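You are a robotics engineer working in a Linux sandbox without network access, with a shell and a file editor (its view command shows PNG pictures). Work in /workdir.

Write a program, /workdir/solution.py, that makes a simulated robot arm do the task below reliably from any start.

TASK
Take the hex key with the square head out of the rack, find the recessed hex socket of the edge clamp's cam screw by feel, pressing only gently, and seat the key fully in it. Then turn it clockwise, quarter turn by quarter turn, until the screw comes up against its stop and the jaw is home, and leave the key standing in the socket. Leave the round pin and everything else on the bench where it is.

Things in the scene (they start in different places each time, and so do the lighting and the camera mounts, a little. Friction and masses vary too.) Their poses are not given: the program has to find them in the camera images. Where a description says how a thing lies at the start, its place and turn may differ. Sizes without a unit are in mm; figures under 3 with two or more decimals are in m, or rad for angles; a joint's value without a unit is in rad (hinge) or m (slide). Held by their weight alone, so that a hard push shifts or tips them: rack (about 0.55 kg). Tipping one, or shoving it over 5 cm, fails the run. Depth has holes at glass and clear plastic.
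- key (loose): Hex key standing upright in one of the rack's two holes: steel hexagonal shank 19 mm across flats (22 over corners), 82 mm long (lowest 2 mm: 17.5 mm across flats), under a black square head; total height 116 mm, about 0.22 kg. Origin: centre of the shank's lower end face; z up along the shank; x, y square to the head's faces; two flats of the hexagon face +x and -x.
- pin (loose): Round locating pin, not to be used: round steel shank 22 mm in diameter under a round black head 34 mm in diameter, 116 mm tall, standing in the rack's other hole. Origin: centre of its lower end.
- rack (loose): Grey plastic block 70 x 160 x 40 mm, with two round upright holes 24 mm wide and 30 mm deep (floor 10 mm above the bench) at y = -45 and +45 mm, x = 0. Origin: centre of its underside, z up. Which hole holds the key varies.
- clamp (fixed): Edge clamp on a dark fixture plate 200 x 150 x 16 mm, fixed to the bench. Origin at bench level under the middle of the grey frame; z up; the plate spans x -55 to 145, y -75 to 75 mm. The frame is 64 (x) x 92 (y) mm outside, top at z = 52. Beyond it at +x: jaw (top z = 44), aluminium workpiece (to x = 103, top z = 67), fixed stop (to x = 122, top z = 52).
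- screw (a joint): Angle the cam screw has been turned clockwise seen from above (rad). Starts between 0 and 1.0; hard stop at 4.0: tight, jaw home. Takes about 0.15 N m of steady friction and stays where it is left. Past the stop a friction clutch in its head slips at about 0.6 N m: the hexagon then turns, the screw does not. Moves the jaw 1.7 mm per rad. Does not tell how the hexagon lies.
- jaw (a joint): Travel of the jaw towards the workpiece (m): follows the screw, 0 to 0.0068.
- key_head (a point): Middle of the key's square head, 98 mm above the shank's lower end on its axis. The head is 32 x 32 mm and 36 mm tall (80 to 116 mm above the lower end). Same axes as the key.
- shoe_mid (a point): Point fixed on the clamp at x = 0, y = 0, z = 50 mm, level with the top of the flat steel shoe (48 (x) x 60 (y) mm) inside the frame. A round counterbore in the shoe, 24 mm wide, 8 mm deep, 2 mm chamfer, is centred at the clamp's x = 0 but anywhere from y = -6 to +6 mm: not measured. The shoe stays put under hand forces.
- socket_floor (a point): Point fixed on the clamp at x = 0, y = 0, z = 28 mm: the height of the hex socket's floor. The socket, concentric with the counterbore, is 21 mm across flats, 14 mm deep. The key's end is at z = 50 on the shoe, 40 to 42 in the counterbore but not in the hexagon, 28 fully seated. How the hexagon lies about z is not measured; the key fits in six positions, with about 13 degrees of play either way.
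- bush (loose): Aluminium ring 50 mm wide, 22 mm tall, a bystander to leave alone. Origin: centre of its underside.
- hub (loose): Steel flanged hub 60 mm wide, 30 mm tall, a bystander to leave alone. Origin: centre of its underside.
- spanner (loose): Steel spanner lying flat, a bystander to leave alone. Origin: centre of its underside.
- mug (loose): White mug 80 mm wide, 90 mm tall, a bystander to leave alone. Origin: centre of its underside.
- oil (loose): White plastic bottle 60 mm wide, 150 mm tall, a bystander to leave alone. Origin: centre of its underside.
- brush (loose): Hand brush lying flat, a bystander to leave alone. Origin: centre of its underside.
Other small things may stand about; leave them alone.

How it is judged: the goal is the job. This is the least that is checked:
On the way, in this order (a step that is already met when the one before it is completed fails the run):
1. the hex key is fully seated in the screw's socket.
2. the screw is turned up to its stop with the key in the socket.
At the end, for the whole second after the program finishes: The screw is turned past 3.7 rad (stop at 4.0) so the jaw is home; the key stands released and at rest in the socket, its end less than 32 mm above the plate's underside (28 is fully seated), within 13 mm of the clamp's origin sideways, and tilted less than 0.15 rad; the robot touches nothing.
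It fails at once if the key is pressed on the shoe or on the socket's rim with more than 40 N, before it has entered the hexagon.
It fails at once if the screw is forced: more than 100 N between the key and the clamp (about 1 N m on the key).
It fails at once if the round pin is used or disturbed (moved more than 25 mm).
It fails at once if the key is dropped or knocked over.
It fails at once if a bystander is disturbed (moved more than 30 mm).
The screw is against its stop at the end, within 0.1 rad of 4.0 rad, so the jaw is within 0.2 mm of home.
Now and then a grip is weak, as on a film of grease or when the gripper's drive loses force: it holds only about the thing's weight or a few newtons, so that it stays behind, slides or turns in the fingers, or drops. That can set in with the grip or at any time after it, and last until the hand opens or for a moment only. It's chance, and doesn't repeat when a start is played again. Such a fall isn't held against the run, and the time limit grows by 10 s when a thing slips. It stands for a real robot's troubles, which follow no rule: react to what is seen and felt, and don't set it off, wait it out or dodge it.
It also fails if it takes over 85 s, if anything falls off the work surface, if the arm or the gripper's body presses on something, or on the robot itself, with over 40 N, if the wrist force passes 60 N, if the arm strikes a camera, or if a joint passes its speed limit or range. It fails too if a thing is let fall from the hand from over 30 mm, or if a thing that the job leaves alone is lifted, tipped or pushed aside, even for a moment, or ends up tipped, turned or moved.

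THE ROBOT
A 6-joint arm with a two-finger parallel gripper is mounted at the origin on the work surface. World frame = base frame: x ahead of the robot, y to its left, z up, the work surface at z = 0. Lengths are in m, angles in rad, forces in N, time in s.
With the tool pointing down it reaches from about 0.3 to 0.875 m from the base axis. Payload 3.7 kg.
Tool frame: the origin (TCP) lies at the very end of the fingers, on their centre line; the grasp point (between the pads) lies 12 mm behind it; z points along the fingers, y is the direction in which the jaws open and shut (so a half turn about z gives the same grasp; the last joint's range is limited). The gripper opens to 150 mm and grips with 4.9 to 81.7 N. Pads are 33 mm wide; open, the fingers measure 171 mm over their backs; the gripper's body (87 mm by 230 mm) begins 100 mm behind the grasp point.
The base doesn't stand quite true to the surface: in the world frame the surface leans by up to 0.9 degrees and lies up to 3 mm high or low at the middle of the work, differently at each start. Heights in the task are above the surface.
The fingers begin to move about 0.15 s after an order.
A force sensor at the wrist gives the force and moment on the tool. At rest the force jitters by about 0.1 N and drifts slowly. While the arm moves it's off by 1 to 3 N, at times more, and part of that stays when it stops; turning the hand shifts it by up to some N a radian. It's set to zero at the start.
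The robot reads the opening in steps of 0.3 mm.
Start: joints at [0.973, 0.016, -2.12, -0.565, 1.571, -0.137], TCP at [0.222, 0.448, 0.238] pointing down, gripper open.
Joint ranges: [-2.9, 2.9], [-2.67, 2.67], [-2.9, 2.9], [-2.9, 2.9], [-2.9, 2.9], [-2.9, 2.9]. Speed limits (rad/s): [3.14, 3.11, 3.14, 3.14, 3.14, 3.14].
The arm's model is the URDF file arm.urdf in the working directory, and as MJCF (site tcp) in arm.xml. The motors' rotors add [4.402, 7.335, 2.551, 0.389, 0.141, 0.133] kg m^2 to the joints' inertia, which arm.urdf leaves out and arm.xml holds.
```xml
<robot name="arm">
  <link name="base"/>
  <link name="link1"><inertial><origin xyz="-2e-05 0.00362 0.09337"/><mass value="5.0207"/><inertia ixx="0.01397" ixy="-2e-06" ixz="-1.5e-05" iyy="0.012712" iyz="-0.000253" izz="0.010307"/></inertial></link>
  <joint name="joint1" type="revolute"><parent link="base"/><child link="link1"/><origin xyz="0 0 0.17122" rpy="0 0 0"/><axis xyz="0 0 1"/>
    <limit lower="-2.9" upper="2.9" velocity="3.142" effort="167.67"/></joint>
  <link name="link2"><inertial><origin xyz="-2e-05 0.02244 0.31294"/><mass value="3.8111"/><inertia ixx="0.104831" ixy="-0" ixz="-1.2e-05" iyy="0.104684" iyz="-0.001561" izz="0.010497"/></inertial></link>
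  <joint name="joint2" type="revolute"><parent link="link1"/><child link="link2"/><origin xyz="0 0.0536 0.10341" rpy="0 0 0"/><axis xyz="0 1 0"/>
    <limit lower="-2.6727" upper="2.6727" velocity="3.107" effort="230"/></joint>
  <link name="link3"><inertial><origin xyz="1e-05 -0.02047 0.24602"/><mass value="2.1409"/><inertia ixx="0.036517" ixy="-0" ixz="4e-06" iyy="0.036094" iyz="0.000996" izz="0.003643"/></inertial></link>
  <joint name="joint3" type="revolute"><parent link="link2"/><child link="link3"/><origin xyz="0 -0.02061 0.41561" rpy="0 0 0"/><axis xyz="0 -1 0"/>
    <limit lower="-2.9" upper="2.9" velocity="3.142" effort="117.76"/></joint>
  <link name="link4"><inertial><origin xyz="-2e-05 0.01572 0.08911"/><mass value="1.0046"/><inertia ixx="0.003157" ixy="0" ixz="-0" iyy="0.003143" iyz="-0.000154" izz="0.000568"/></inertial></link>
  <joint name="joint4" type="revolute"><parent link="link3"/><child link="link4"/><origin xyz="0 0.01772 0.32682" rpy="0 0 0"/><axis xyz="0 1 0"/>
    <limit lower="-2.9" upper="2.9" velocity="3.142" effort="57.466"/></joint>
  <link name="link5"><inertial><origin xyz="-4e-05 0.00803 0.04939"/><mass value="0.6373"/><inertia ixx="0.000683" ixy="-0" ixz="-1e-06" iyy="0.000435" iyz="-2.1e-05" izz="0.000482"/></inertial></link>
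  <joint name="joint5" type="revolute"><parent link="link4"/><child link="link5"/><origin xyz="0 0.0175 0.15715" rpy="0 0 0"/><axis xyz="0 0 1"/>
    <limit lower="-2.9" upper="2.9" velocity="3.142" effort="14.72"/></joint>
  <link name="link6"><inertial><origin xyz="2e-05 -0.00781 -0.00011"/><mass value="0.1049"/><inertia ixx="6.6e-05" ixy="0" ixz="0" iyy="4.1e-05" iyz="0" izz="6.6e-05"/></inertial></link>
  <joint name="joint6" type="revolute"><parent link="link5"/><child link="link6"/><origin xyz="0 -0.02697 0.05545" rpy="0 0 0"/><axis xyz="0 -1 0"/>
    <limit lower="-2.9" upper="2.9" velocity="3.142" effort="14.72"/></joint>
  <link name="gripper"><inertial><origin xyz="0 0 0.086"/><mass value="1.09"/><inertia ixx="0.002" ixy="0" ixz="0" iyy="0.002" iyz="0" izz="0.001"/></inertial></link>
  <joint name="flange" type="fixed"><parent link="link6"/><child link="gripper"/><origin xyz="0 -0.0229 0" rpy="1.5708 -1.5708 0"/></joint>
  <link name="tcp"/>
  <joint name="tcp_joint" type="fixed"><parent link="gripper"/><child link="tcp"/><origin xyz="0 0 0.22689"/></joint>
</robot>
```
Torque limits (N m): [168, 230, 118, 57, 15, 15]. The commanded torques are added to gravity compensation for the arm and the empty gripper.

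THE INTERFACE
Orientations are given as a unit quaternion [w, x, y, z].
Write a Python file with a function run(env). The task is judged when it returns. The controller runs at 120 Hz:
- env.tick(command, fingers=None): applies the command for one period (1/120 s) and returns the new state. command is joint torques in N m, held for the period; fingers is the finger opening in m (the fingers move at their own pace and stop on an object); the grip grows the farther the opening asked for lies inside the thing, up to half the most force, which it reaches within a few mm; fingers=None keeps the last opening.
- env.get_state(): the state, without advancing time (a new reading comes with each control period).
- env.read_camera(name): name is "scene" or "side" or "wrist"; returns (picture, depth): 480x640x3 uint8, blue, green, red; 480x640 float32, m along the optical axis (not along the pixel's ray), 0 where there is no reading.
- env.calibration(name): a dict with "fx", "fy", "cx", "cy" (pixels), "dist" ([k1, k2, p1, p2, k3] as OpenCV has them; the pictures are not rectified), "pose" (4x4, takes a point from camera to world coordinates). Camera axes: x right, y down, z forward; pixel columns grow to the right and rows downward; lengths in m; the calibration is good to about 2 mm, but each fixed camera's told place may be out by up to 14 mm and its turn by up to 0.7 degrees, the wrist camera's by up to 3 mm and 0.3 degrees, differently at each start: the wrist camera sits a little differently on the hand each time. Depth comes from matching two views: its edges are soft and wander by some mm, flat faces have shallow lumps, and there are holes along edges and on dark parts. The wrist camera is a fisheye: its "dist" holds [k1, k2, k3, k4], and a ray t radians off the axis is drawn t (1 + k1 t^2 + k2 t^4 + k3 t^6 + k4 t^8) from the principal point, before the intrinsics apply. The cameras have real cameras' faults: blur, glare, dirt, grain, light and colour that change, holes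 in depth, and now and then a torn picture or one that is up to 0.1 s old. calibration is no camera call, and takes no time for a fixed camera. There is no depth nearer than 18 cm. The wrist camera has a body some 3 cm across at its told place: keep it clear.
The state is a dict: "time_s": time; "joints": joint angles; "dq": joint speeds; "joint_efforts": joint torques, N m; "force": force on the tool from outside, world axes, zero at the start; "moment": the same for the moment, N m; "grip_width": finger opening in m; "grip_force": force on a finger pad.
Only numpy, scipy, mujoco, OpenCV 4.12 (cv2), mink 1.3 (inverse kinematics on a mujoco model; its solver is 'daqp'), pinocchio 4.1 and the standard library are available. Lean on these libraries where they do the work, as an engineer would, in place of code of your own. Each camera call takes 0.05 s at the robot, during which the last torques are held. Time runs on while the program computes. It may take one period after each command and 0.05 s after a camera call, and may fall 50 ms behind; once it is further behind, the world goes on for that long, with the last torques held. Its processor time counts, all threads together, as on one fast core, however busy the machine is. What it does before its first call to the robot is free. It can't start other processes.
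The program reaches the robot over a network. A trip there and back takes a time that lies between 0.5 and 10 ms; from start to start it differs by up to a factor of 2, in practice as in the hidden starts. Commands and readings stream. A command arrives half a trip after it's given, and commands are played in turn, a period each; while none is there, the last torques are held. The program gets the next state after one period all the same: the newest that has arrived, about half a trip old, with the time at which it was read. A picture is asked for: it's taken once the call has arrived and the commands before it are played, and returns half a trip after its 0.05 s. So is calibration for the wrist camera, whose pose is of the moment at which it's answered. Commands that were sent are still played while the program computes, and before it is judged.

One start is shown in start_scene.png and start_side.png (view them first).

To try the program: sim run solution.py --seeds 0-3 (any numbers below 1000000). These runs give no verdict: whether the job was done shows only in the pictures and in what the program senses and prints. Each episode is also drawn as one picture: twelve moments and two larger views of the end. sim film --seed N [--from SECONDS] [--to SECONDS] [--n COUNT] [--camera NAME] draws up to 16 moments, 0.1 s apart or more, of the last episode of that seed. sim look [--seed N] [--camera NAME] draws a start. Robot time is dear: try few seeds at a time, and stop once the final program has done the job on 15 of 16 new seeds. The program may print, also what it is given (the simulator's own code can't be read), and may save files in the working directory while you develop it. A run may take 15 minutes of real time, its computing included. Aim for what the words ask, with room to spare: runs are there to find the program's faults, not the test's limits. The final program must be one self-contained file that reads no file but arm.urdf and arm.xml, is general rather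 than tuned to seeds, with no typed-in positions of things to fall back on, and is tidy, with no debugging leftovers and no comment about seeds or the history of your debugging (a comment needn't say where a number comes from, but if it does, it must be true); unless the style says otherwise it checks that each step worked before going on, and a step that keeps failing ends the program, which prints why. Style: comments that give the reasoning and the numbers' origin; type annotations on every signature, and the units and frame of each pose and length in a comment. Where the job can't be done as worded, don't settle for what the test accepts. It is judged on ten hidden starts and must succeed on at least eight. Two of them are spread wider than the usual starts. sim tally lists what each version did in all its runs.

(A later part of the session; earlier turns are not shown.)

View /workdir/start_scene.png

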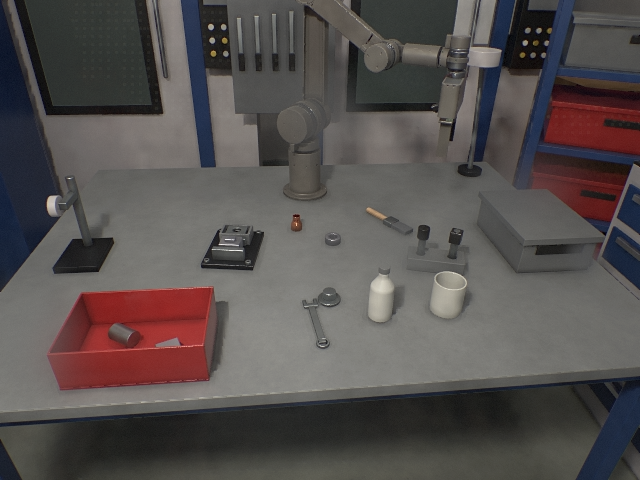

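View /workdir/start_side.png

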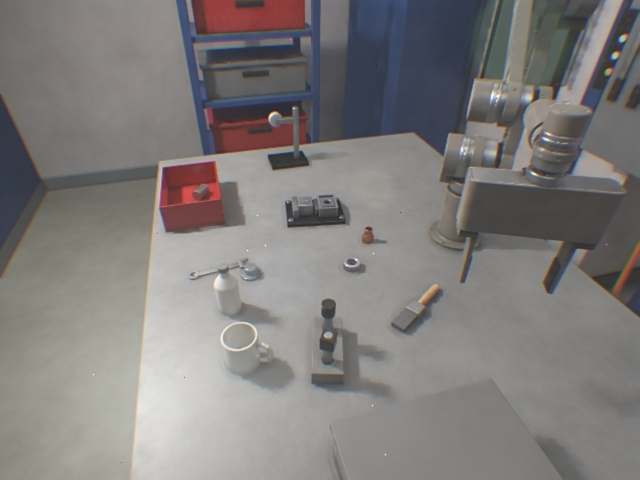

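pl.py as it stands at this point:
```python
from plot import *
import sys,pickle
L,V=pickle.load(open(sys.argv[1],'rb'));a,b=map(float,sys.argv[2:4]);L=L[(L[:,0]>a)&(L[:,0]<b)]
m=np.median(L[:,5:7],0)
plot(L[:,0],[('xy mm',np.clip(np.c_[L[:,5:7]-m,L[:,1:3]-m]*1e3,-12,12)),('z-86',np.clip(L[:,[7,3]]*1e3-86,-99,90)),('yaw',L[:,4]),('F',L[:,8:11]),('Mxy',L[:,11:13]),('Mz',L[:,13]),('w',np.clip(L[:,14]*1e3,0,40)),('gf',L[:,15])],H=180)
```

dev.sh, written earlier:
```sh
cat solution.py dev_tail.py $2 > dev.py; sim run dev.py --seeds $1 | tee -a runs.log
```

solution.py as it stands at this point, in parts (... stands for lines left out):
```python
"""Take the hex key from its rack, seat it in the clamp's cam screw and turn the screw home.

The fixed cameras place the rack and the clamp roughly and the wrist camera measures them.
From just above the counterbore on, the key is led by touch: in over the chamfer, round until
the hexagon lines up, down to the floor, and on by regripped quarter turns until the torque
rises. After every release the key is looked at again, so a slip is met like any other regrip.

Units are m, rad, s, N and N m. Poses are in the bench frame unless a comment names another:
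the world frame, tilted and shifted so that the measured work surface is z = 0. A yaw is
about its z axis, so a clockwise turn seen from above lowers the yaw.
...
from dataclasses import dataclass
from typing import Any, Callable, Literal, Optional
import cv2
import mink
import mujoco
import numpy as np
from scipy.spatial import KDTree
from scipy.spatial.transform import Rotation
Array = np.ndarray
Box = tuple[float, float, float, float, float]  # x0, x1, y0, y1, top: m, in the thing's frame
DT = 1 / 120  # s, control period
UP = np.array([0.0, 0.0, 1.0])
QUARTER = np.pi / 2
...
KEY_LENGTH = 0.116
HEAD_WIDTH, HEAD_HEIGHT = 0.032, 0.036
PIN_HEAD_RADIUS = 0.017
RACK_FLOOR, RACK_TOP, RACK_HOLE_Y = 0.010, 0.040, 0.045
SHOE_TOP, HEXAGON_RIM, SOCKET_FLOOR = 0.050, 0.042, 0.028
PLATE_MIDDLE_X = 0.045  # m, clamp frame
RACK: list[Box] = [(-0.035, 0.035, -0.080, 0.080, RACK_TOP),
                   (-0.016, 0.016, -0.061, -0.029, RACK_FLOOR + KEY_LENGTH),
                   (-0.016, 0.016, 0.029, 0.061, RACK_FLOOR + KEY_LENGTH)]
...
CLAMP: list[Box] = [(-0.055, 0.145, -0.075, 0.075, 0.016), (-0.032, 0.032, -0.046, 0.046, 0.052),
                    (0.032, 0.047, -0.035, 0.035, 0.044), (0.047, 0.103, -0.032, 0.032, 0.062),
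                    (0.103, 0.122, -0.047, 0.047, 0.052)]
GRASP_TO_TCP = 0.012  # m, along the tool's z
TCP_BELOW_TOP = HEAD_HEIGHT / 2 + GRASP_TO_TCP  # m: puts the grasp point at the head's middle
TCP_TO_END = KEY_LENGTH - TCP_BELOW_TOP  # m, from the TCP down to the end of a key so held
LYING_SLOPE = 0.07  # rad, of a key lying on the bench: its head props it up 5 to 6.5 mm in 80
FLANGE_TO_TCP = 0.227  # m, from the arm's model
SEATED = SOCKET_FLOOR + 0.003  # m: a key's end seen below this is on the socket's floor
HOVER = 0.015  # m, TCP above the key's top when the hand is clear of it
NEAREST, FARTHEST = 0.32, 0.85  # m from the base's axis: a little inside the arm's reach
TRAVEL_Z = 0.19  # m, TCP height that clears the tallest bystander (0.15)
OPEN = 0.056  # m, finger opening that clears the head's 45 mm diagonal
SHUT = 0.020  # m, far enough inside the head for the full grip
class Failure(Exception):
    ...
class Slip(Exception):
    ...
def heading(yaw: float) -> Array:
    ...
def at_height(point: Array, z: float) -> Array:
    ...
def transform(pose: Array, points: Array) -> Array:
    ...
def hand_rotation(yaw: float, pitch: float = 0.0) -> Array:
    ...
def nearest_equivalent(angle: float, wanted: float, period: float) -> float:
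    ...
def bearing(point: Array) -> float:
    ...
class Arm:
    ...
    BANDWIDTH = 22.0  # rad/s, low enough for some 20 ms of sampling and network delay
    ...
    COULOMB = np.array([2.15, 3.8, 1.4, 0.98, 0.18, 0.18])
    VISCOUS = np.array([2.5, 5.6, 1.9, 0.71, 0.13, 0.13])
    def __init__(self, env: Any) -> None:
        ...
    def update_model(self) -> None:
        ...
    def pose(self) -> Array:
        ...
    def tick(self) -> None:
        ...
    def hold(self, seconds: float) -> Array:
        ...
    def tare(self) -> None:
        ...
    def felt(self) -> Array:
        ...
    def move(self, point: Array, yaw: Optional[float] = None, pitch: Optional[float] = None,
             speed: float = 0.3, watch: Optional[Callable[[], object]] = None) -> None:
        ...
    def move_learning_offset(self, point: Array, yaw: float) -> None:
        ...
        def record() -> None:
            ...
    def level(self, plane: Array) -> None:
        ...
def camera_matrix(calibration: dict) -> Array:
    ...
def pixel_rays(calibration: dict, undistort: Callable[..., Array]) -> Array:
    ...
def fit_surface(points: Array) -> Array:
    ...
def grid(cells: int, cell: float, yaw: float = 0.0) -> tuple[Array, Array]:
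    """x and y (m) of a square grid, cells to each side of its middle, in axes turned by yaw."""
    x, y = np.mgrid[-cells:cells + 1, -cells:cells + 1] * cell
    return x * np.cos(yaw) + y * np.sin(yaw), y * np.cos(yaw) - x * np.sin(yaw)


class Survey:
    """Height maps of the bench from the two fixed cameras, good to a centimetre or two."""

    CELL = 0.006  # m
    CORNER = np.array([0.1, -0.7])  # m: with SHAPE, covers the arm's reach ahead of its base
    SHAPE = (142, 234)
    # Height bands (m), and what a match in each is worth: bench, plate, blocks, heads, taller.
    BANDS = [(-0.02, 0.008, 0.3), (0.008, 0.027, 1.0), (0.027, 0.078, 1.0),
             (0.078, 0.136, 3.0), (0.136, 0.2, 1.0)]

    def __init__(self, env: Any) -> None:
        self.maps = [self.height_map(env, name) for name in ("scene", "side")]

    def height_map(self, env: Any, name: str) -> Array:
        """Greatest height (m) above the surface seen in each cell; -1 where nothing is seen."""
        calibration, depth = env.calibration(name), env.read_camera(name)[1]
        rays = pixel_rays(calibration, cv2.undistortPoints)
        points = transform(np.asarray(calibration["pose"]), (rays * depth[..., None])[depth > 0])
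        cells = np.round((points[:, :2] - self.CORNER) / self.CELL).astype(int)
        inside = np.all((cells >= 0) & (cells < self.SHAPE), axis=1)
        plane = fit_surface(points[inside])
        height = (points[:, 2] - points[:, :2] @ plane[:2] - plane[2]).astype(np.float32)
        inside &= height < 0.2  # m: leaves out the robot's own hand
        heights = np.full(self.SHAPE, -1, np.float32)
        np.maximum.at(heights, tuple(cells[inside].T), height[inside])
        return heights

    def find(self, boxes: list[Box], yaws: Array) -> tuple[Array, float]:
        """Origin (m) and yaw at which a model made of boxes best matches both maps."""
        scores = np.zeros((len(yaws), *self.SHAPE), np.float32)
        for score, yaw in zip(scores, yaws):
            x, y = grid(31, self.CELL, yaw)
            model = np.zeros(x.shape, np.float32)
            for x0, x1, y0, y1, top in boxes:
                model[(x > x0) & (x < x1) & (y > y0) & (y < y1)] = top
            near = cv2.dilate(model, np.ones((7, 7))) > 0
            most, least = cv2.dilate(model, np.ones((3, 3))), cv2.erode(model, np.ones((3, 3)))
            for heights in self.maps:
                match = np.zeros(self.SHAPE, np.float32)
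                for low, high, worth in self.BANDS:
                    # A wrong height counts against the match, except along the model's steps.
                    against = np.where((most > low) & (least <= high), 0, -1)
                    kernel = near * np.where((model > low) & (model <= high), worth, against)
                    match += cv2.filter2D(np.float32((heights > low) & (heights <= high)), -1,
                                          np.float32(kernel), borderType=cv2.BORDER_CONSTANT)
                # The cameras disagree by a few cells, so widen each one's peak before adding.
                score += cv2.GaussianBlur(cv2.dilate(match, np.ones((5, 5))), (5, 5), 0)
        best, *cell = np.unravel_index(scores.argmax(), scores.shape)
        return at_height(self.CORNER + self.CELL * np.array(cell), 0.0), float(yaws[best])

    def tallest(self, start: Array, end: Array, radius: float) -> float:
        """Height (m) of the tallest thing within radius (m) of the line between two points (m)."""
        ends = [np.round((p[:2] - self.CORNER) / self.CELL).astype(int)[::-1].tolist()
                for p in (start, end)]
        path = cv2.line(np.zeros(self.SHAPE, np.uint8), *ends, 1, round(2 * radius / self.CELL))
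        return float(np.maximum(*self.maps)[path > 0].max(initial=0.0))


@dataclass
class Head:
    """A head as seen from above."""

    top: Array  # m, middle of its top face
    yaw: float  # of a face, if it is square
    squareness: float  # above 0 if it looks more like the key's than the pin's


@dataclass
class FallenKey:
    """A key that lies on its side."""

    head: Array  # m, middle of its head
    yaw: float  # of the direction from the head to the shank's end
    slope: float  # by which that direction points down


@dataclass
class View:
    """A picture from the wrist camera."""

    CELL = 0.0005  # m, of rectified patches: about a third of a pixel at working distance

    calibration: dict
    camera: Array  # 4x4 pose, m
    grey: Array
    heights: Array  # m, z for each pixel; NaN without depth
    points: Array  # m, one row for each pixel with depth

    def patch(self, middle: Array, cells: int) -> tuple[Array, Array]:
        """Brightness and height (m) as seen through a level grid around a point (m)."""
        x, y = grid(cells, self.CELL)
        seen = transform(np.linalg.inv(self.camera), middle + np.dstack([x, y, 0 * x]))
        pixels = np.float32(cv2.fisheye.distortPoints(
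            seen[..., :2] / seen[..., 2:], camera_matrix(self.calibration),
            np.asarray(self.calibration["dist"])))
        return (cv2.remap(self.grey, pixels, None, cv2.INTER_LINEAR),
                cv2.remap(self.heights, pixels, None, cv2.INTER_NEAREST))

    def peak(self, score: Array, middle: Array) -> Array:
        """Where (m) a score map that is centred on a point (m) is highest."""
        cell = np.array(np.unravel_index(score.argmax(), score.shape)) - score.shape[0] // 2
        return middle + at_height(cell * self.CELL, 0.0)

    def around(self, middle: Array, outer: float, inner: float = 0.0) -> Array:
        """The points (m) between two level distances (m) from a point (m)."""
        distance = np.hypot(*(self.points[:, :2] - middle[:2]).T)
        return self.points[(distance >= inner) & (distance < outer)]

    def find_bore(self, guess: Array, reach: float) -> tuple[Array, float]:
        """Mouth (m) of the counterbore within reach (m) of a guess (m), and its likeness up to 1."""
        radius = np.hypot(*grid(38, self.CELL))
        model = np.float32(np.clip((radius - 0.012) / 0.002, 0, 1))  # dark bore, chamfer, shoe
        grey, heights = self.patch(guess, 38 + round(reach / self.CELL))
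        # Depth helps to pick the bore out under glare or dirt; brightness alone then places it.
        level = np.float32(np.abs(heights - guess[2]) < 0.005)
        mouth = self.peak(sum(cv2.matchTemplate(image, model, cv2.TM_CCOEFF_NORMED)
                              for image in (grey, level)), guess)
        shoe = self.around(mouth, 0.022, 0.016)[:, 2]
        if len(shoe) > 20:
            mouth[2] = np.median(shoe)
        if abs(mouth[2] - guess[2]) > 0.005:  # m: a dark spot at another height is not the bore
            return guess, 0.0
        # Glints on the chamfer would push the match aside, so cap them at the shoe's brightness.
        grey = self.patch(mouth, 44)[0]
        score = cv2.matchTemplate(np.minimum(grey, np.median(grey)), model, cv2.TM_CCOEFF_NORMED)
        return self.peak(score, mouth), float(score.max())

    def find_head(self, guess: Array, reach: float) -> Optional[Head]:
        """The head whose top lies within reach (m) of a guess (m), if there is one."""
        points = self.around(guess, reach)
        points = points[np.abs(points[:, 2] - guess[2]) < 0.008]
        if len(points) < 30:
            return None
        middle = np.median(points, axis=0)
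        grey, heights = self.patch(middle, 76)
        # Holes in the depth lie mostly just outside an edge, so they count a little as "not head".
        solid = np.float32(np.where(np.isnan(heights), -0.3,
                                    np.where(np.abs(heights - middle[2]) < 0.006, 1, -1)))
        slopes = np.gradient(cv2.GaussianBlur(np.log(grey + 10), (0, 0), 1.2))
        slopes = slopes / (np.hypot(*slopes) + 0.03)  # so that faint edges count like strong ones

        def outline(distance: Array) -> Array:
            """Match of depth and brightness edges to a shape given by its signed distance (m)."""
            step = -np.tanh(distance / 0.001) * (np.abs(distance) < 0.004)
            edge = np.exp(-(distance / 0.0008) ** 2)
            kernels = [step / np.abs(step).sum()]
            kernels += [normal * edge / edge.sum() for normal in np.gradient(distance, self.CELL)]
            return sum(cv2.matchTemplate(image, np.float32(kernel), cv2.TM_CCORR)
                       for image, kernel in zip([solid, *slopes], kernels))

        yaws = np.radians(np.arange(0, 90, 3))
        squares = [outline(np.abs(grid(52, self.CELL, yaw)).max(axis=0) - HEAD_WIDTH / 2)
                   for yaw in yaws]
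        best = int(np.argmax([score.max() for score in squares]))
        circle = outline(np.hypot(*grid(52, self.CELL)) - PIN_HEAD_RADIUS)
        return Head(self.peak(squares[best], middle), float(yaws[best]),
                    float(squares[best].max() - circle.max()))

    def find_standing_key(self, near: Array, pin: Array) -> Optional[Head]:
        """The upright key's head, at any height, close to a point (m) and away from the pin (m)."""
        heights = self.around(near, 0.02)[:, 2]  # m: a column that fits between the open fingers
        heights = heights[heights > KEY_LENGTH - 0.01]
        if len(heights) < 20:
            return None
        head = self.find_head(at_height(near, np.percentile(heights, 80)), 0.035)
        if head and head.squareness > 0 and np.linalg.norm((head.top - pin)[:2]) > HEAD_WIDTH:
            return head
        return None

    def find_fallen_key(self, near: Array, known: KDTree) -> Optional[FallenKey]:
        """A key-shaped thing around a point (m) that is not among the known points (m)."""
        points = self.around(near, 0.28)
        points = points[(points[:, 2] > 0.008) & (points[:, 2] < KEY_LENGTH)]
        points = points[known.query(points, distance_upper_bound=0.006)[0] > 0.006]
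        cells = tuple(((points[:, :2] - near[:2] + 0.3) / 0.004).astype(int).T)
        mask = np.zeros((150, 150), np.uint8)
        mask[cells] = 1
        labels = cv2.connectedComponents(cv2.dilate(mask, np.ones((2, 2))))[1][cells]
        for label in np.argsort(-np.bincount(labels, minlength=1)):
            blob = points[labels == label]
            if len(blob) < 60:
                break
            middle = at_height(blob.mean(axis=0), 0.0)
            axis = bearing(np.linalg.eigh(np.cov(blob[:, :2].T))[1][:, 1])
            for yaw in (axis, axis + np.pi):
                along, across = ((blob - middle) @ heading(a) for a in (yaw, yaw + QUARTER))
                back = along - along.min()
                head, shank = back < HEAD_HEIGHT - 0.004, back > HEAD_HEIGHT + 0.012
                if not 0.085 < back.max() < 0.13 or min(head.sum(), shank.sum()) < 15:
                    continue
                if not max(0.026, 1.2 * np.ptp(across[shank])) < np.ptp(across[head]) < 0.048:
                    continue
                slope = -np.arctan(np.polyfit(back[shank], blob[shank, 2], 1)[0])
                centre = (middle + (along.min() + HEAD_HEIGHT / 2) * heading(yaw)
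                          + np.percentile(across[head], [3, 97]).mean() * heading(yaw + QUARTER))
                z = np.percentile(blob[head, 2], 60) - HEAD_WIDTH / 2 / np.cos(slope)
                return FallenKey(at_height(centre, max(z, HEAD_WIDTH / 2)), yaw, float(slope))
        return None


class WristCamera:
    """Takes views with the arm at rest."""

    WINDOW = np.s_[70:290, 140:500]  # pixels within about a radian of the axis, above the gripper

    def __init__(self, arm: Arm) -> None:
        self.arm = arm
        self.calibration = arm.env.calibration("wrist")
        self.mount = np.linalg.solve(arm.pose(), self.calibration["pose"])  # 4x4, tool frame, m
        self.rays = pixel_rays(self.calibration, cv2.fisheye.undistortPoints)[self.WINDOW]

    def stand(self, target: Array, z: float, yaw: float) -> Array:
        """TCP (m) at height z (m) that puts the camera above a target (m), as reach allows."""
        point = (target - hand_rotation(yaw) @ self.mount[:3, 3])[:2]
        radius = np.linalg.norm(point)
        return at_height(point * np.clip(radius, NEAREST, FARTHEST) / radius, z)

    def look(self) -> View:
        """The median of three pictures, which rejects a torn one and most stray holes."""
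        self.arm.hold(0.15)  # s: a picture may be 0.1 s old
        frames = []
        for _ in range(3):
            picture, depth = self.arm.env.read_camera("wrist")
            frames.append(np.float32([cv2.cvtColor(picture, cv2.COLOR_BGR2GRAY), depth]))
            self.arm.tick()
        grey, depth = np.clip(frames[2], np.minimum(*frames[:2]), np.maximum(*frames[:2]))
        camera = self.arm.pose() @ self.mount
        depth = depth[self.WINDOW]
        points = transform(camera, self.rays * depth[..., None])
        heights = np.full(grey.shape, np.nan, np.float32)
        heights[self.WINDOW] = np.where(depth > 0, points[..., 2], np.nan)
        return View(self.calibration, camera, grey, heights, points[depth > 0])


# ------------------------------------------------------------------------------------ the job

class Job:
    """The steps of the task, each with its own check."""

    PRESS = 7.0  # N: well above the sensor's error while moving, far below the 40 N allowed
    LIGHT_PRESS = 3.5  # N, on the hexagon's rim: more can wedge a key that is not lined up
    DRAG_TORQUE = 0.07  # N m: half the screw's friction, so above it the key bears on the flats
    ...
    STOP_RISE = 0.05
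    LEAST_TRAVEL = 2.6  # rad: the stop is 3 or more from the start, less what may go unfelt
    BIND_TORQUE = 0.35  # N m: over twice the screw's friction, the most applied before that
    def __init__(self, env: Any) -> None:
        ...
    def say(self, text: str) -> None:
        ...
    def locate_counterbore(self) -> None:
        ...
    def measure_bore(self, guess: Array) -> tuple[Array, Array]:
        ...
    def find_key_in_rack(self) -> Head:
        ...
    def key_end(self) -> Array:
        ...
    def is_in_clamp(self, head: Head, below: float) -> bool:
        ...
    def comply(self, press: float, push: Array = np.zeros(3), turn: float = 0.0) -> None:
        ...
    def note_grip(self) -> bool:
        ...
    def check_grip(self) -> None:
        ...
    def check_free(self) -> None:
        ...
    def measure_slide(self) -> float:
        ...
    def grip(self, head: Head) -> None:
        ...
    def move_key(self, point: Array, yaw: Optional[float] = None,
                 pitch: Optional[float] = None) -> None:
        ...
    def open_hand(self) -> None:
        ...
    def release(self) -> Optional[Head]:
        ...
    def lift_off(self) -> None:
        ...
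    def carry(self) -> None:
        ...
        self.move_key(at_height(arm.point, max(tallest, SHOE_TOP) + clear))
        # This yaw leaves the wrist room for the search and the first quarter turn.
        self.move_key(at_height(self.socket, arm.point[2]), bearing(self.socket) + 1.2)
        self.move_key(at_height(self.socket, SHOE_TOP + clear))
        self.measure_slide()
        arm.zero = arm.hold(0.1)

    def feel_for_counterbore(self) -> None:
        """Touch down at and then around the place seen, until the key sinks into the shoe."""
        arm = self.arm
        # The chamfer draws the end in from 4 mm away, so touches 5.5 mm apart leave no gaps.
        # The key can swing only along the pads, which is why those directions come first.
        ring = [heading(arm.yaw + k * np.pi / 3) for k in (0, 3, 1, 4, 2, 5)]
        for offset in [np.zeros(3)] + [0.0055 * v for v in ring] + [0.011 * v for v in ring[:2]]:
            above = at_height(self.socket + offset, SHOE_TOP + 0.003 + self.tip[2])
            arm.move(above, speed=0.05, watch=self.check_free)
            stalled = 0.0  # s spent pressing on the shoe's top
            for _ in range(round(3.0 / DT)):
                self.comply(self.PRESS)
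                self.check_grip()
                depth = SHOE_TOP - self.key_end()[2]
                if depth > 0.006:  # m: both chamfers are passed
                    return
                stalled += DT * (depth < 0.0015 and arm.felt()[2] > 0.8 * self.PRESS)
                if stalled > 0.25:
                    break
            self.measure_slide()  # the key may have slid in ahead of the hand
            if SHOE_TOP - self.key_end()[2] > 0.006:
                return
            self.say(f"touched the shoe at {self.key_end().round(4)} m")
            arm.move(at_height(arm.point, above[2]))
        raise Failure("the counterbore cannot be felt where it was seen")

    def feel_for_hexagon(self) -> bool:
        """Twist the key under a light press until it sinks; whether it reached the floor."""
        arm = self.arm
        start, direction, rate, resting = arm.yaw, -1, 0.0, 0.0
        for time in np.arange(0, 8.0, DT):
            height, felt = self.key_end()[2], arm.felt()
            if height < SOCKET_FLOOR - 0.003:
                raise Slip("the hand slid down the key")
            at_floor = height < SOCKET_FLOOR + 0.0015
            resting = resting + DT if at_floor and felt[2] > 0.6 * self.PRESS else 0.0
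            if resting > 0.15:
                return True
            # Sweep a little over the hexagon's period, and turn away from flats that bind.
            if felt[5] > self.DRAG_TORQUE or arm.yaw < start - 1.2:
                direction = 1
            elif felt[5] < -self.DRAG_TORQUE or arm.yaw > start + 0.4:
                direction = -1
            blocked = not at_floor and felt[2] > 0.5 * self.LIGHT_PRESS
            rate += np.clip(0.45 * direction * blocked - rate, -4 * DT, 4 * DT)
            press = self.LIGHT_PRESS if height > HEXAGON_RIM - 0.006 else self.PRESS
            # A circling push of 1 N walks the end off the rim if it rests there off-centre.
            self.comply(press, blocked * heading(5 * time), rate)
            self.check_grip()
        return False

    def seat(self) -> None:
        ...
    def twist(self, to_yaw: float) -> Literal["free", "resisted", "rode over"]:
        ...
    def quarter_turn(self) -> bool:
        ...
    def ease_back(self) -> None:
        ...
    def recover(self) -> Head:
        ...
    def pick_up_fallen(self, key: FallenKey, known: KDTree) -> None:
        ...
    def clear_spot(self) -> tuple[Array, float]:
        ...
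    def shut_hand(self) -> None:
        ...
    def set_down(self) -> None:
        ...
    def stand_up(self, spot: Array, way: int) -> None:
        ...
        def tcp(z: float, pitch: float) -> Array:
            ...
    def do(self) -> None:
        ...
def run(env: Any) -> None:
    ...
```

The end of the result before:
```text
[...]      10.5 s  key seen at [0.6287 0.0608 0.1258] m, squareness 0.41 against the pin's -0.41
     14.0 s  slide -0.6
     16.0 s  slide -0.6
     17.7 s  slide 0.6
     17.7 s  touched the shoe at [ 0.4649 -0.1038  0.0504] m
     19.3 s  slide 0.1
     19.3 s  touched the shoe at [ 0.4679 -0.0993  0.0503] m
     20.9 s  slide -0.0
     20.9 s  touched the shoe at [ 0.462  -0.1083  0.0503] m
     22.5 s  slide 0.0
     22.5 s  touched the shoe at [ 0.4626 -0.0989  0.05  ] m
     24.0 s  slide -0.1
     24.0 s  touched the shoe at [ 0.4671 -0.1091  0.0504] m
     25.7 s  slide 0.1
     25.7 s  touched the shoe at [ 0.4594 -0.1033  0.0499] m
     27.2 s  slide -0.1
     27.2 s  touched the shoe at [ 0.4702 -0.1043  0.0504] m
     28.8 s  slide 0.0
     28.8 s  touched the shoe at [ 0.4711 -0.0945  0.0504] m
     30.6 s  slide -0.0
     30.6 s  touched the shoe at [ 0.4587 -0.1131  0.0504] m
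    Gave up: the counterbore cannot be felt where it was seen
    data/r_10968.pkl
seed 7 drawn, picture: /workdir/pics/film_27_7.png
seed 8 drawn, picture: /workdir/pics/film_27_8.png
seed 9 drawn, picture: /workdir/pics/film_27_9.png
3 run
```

```bash
cd /workdir; python3 pl.py data/r_19713.pkl 16 33; mv m.png m2.png; python3 pl.py data/r_10968.pkl 16 31
```

View /workdir/m2.png

View /workdir/m.png

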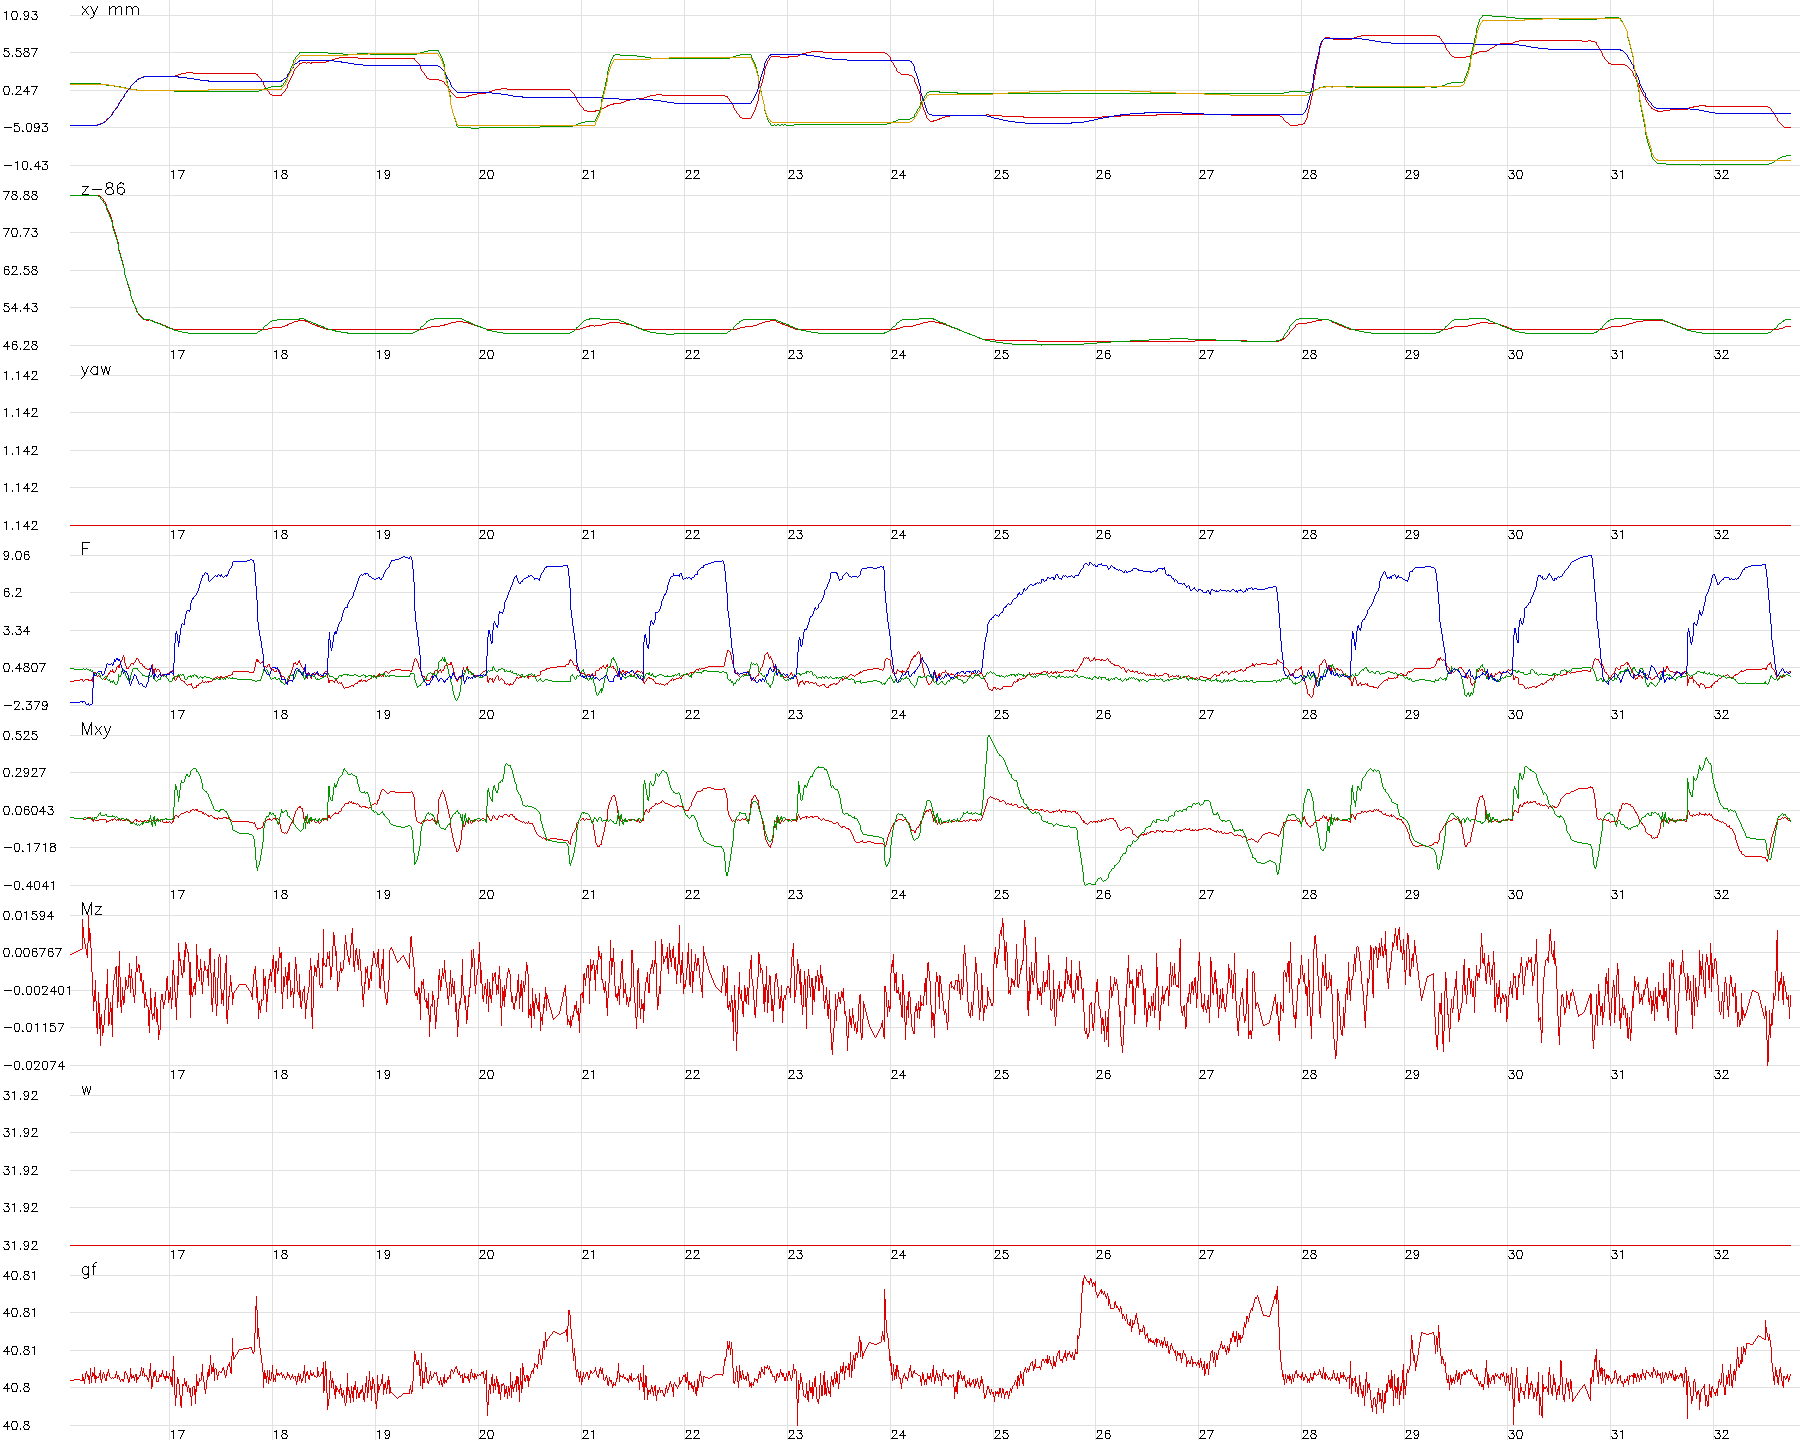

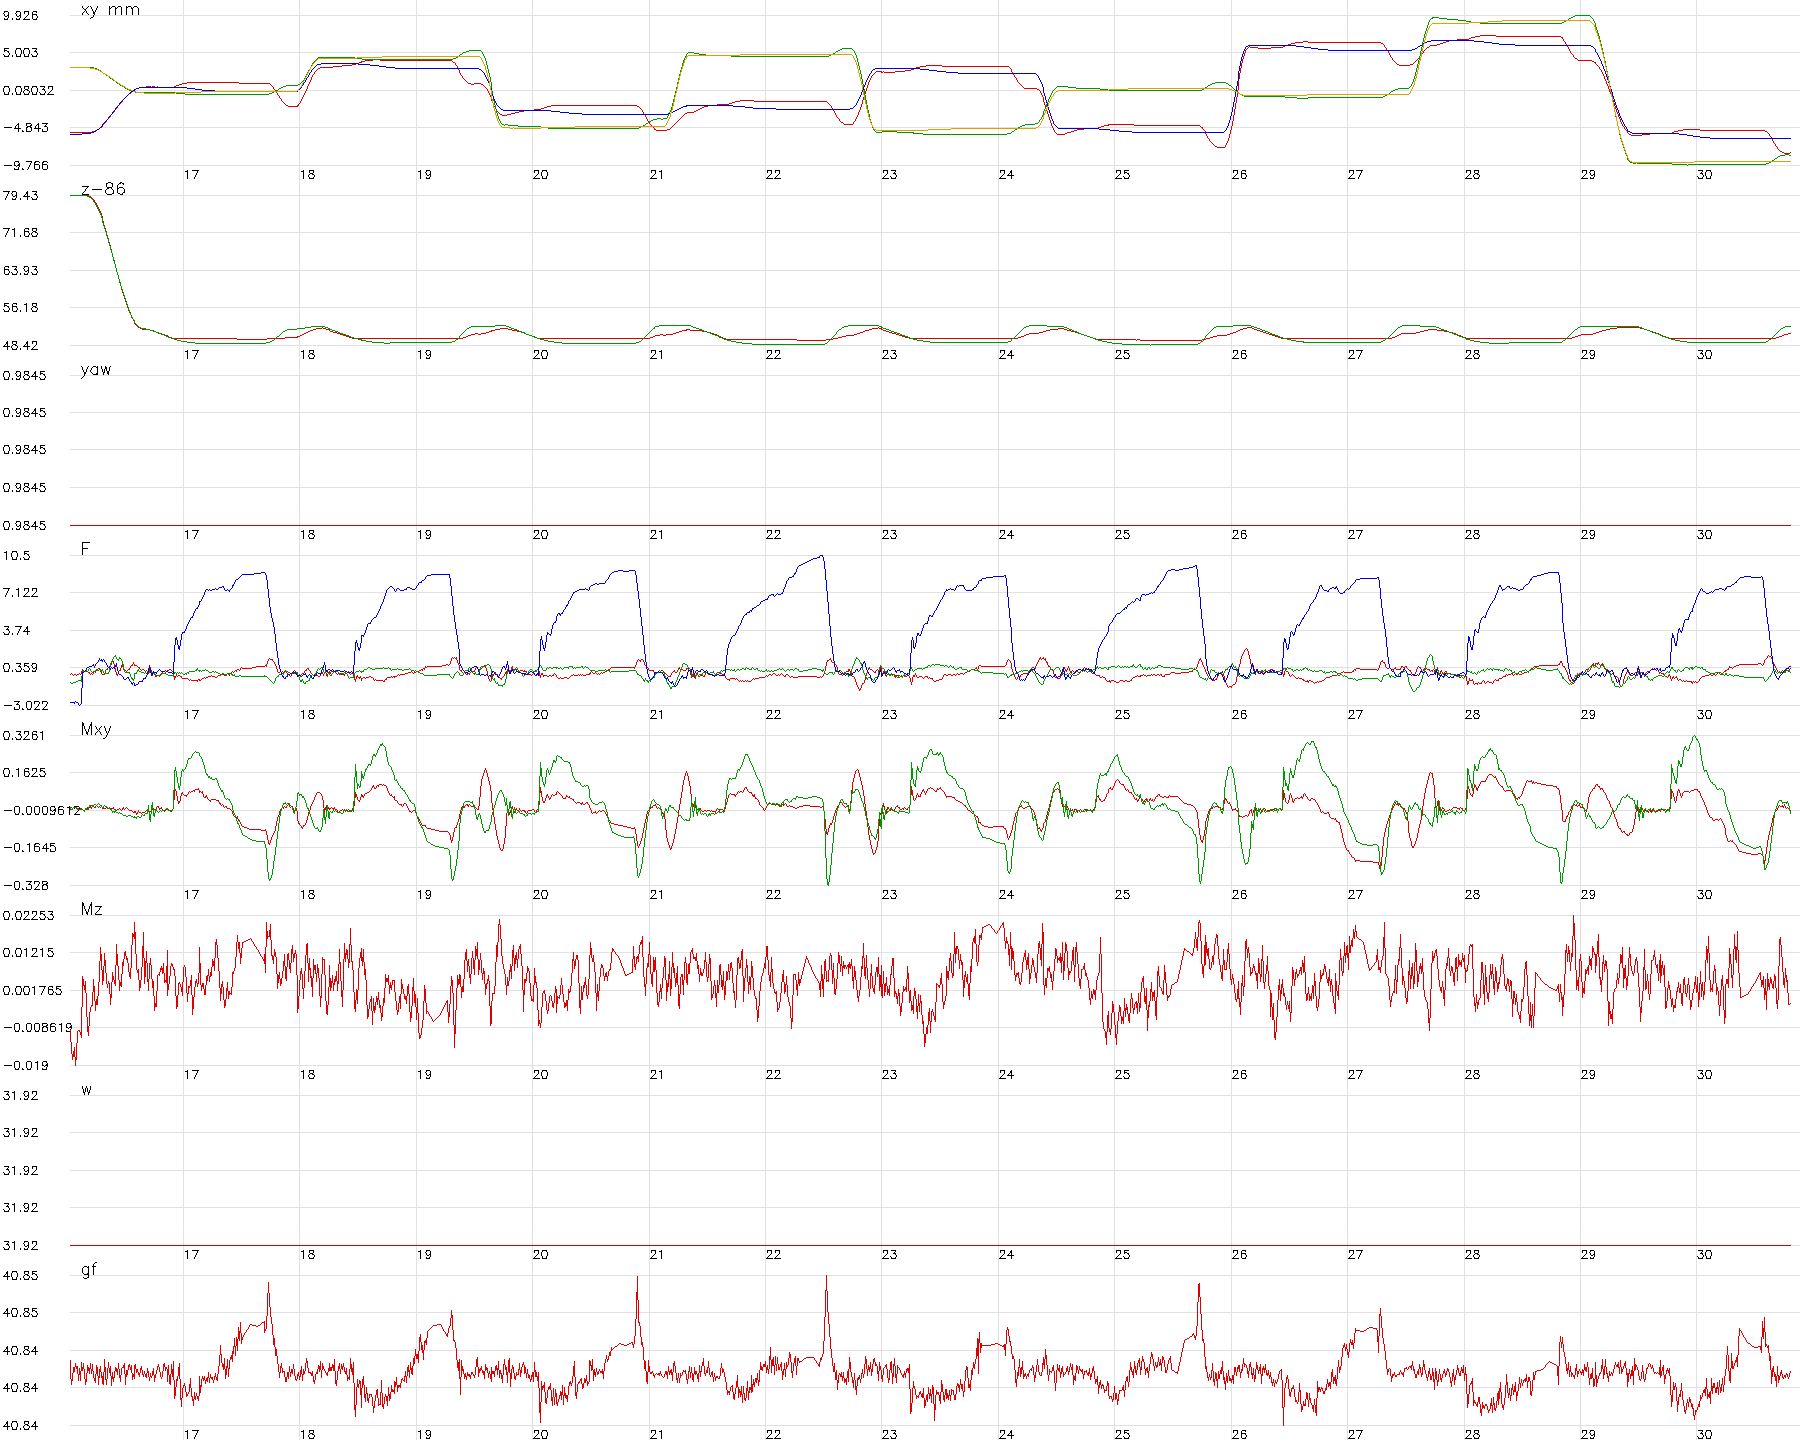

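```bash
cd /workdir; cat > ed4.py <<'E'
s=open('solution.py').read()
def rep(a,b):
    global s
    assert s.count(a)==1,(s.count(a),a)
    s=s.replace(a,b)
i=s.index("    def feel_for_counterbore");j=s.index("    def feel_for_hexagon")
s=s[:i]+'''    def spiral_in(self) -> bool:
        """Slide the key's end in a spiral wherever it rests; whether it sank into the bore."""
        arm = self.arm
        centre, level, radius, angle = arm.point, np.inf, 0.0, 0.0
        for _ in range(round(18.0 / DT)):
            height = self.key_end()[2]
            if height < SHOE_TOP - 0.006:  # m: the chamfer and the key's narrow end are passed
                return True
            if radius > 0.009:  # m: any farther out the key could meet the frame
                break
            push = np.zeros(3)
            if arm.felt()[2] > 0.5 * self.LIGHT_PRESS:
                # The key can catch again on the chamfer, so each step down starts a new spiral.
                if height < level - 0.0012:
                    centre, level, radius = arm.point, height, 0.0
                # 7 mm/s along turns that begin 1.5 mm apart, within the shank's 2 mm of play,
                # and widen, since the narrow end has more.
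                step = min(5.0, 0.007 / max(radius, 0.001)) * DT
                angle += step
                radius += (0.0015 + 0.3 * radius) * step / (2 * np.pi)
                # A spring of 3 N/mm to the spiral, limited to 4 N so that a wall stops the key.
                push = 3000 * at_height(centre + radius * heading(angle) - arm.point, 0.0)
                push /= max(1.0, np.linalg.norm(push) / 4.0)
            self.comply(self.LIGHT_PRESS, push)
            self.check_grip()
        return False

    def feel_for_counterbore(self) -> None:
        """Touch down where the counterbore was seen and feel the way in."""
        arm = self.arm
        for _ in range(2):
            above = at_height(self.socket, SHOE_TOP + 0.003 + self.tip[2])
            arm.move(above, speed=0.05, watch=self.check_free)
            arm.tare()
            if self.spiral_in():
                return
            self.measure_slide()  # the key may have slid in ahead of the hand
            if self.key_end()[2] < SHOE_TOP - 0.006:
                return
            arm.move(at_height(arm.point, SHOE_TOP + 0.003 + self.tip[2]))
        raise Failure("the counterbore cannot be felt where it was seen")

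'''+s[j:]
rep("push of 1 N walks","push of 1.4 N walks");rep("blocked * heading(5 * time)","blocked * 1.4 * heading(5 * time)")
rep("led by touch: in over the chamfer, round until","led by touch: in a spiral into it, round until")
rep("# N, on the hexagon's rim: more can wedge a key that is not lined up","# N, while searching: more can wedge a key that is not lined up")
rep("Mouth (m) of the counterbore within reach (m) of a guess (m), and its likeness up to 1.","The counterbore's mouth (m) within reach (m) of a guess (m), and a likeness up to 1.")
open('solution.py','w').write(s)
E
python3 ed4.py; cat > inj_off.py <<'E'
_ff=Job.feel_for_counterbore
def _f(s):
    true=s.socket.copy();s.socket=true+.007*heading(true[0]*1e4);_ff(s);s.socket=true;s.say('in bore %s'%s.key_end())
Job.feel_for_counterbore=_f
E
python3 -c "import solution" && sh dev.sh 7,9,10 inj_off.py
```

```text
seed 7: ran (48.17 s, 1.38 s of it while the program computed)
  peaks (forces smoothed over 0.04 s; joint_speed as a share of its limit): {'wrist_N': 4.9, 'joint_speed': 0.71}
  printed:
      7.8 s  counterbore seen at [ 0.4706 -0.0274  0.0499] m
     10.5 s  key seen at [0.6331 0.2183 0.1257] m, squareness 0.51 against the pin's -0.40
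     13.6 s  slide -1.1
     16.1 s  slide -0.3
     25.8 s  in bore [ 0.4709 -0.0279  0.044 ]
     29.2 s  slide 0.3
     29.2 s  key seated, its end at [ 0.4705 -0.0283  0.0287] m
     31.5 s  screw turned by 1.30 rad
     38.1 s  screw turned by 2.87 rad
     45.0 s  screw turned by 3.35 rad, up to its stop
     46.9 s  done: the key stands in the socket, its top at [ 0.4706 -0.0265  0.1438] m
    data/r_18923.pkl
seed 9: ran (48.64 s, 1.33 s of it while the program computed)
  peaks (forces smoothed over 0.04 s; joint_speed as a share of its limit): {'wrist_N': 5.19, 'joint_speed': 0.72}
  printed:
      7.9 s  counterbore seen at [ 0.458  -0.1003  0.0499] m
     10.5 s  key seen at [0.6289 0.0609 0.1258] m, squareness 0.39 against the pin's -0.40
     14.1 s  slide -0.6
     16.1 s  slide -0.6
     25.8 s  in bore [ 0.4596 -0.0987  0.044 ]
     29.3 s  slide 0.6
     29.3 s  key seated, its end at [ 0.459  -0.1     0.0284] m
     31.7 s  screw turned by 1.05 rad
     38.1 s  screw turned by 2.62 rad
     45.5 s  screw turned by 3.30 rad, up to its stop
     47.3 s  done: the key stands in the socket, its top at [ 0.4584 -0.0998  0.1436] m
    data/r_94891.pkl
seed 10: ran (51.36 s, 1.27 s of it while the program computed)
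  peaks (forces smoothed over 0.04 s; joint_speed as a share of its limit): {'wrist_N': 4.99, 'joint_speed': 0.72}
  printed:
      8.4 s  counterbore seen at [ 0.4955 -0.2545  0.05  ] m
     11.0 s  key seen at [0.5175 0.1729 0.1259] m, squareness 0.49 against the pin's -0.47
     14.6 s  slide -0.7
     17.5 s  slide 0.0
     25.3 s  in bore [ 0.4952 -0.2563  0.044 ]
     30.2 s  slide 0.1
     30.2 s  key seated, its end at [ 0.496  -0.2555  0.0284] m
     32.5 s  screw turned by 1.20 rad
     39.0 s  screw turned by 2.77 rad
     48.2 s  screw turned by 4.06 rad, up to its stop
     50.1 s  done: the key stands in the socket, its top at [ 0.4962 -0.2558  0.1436] m
    data/r_49700.pkl
seed 7 drawn, picture: /workdir/pics/film_30_7.png
seed 9 drawn, picture: /workdir/pics/film_30_9.png
seed 10 drawn, picture: /workdir/pics/film_30_10.png
3 run
```

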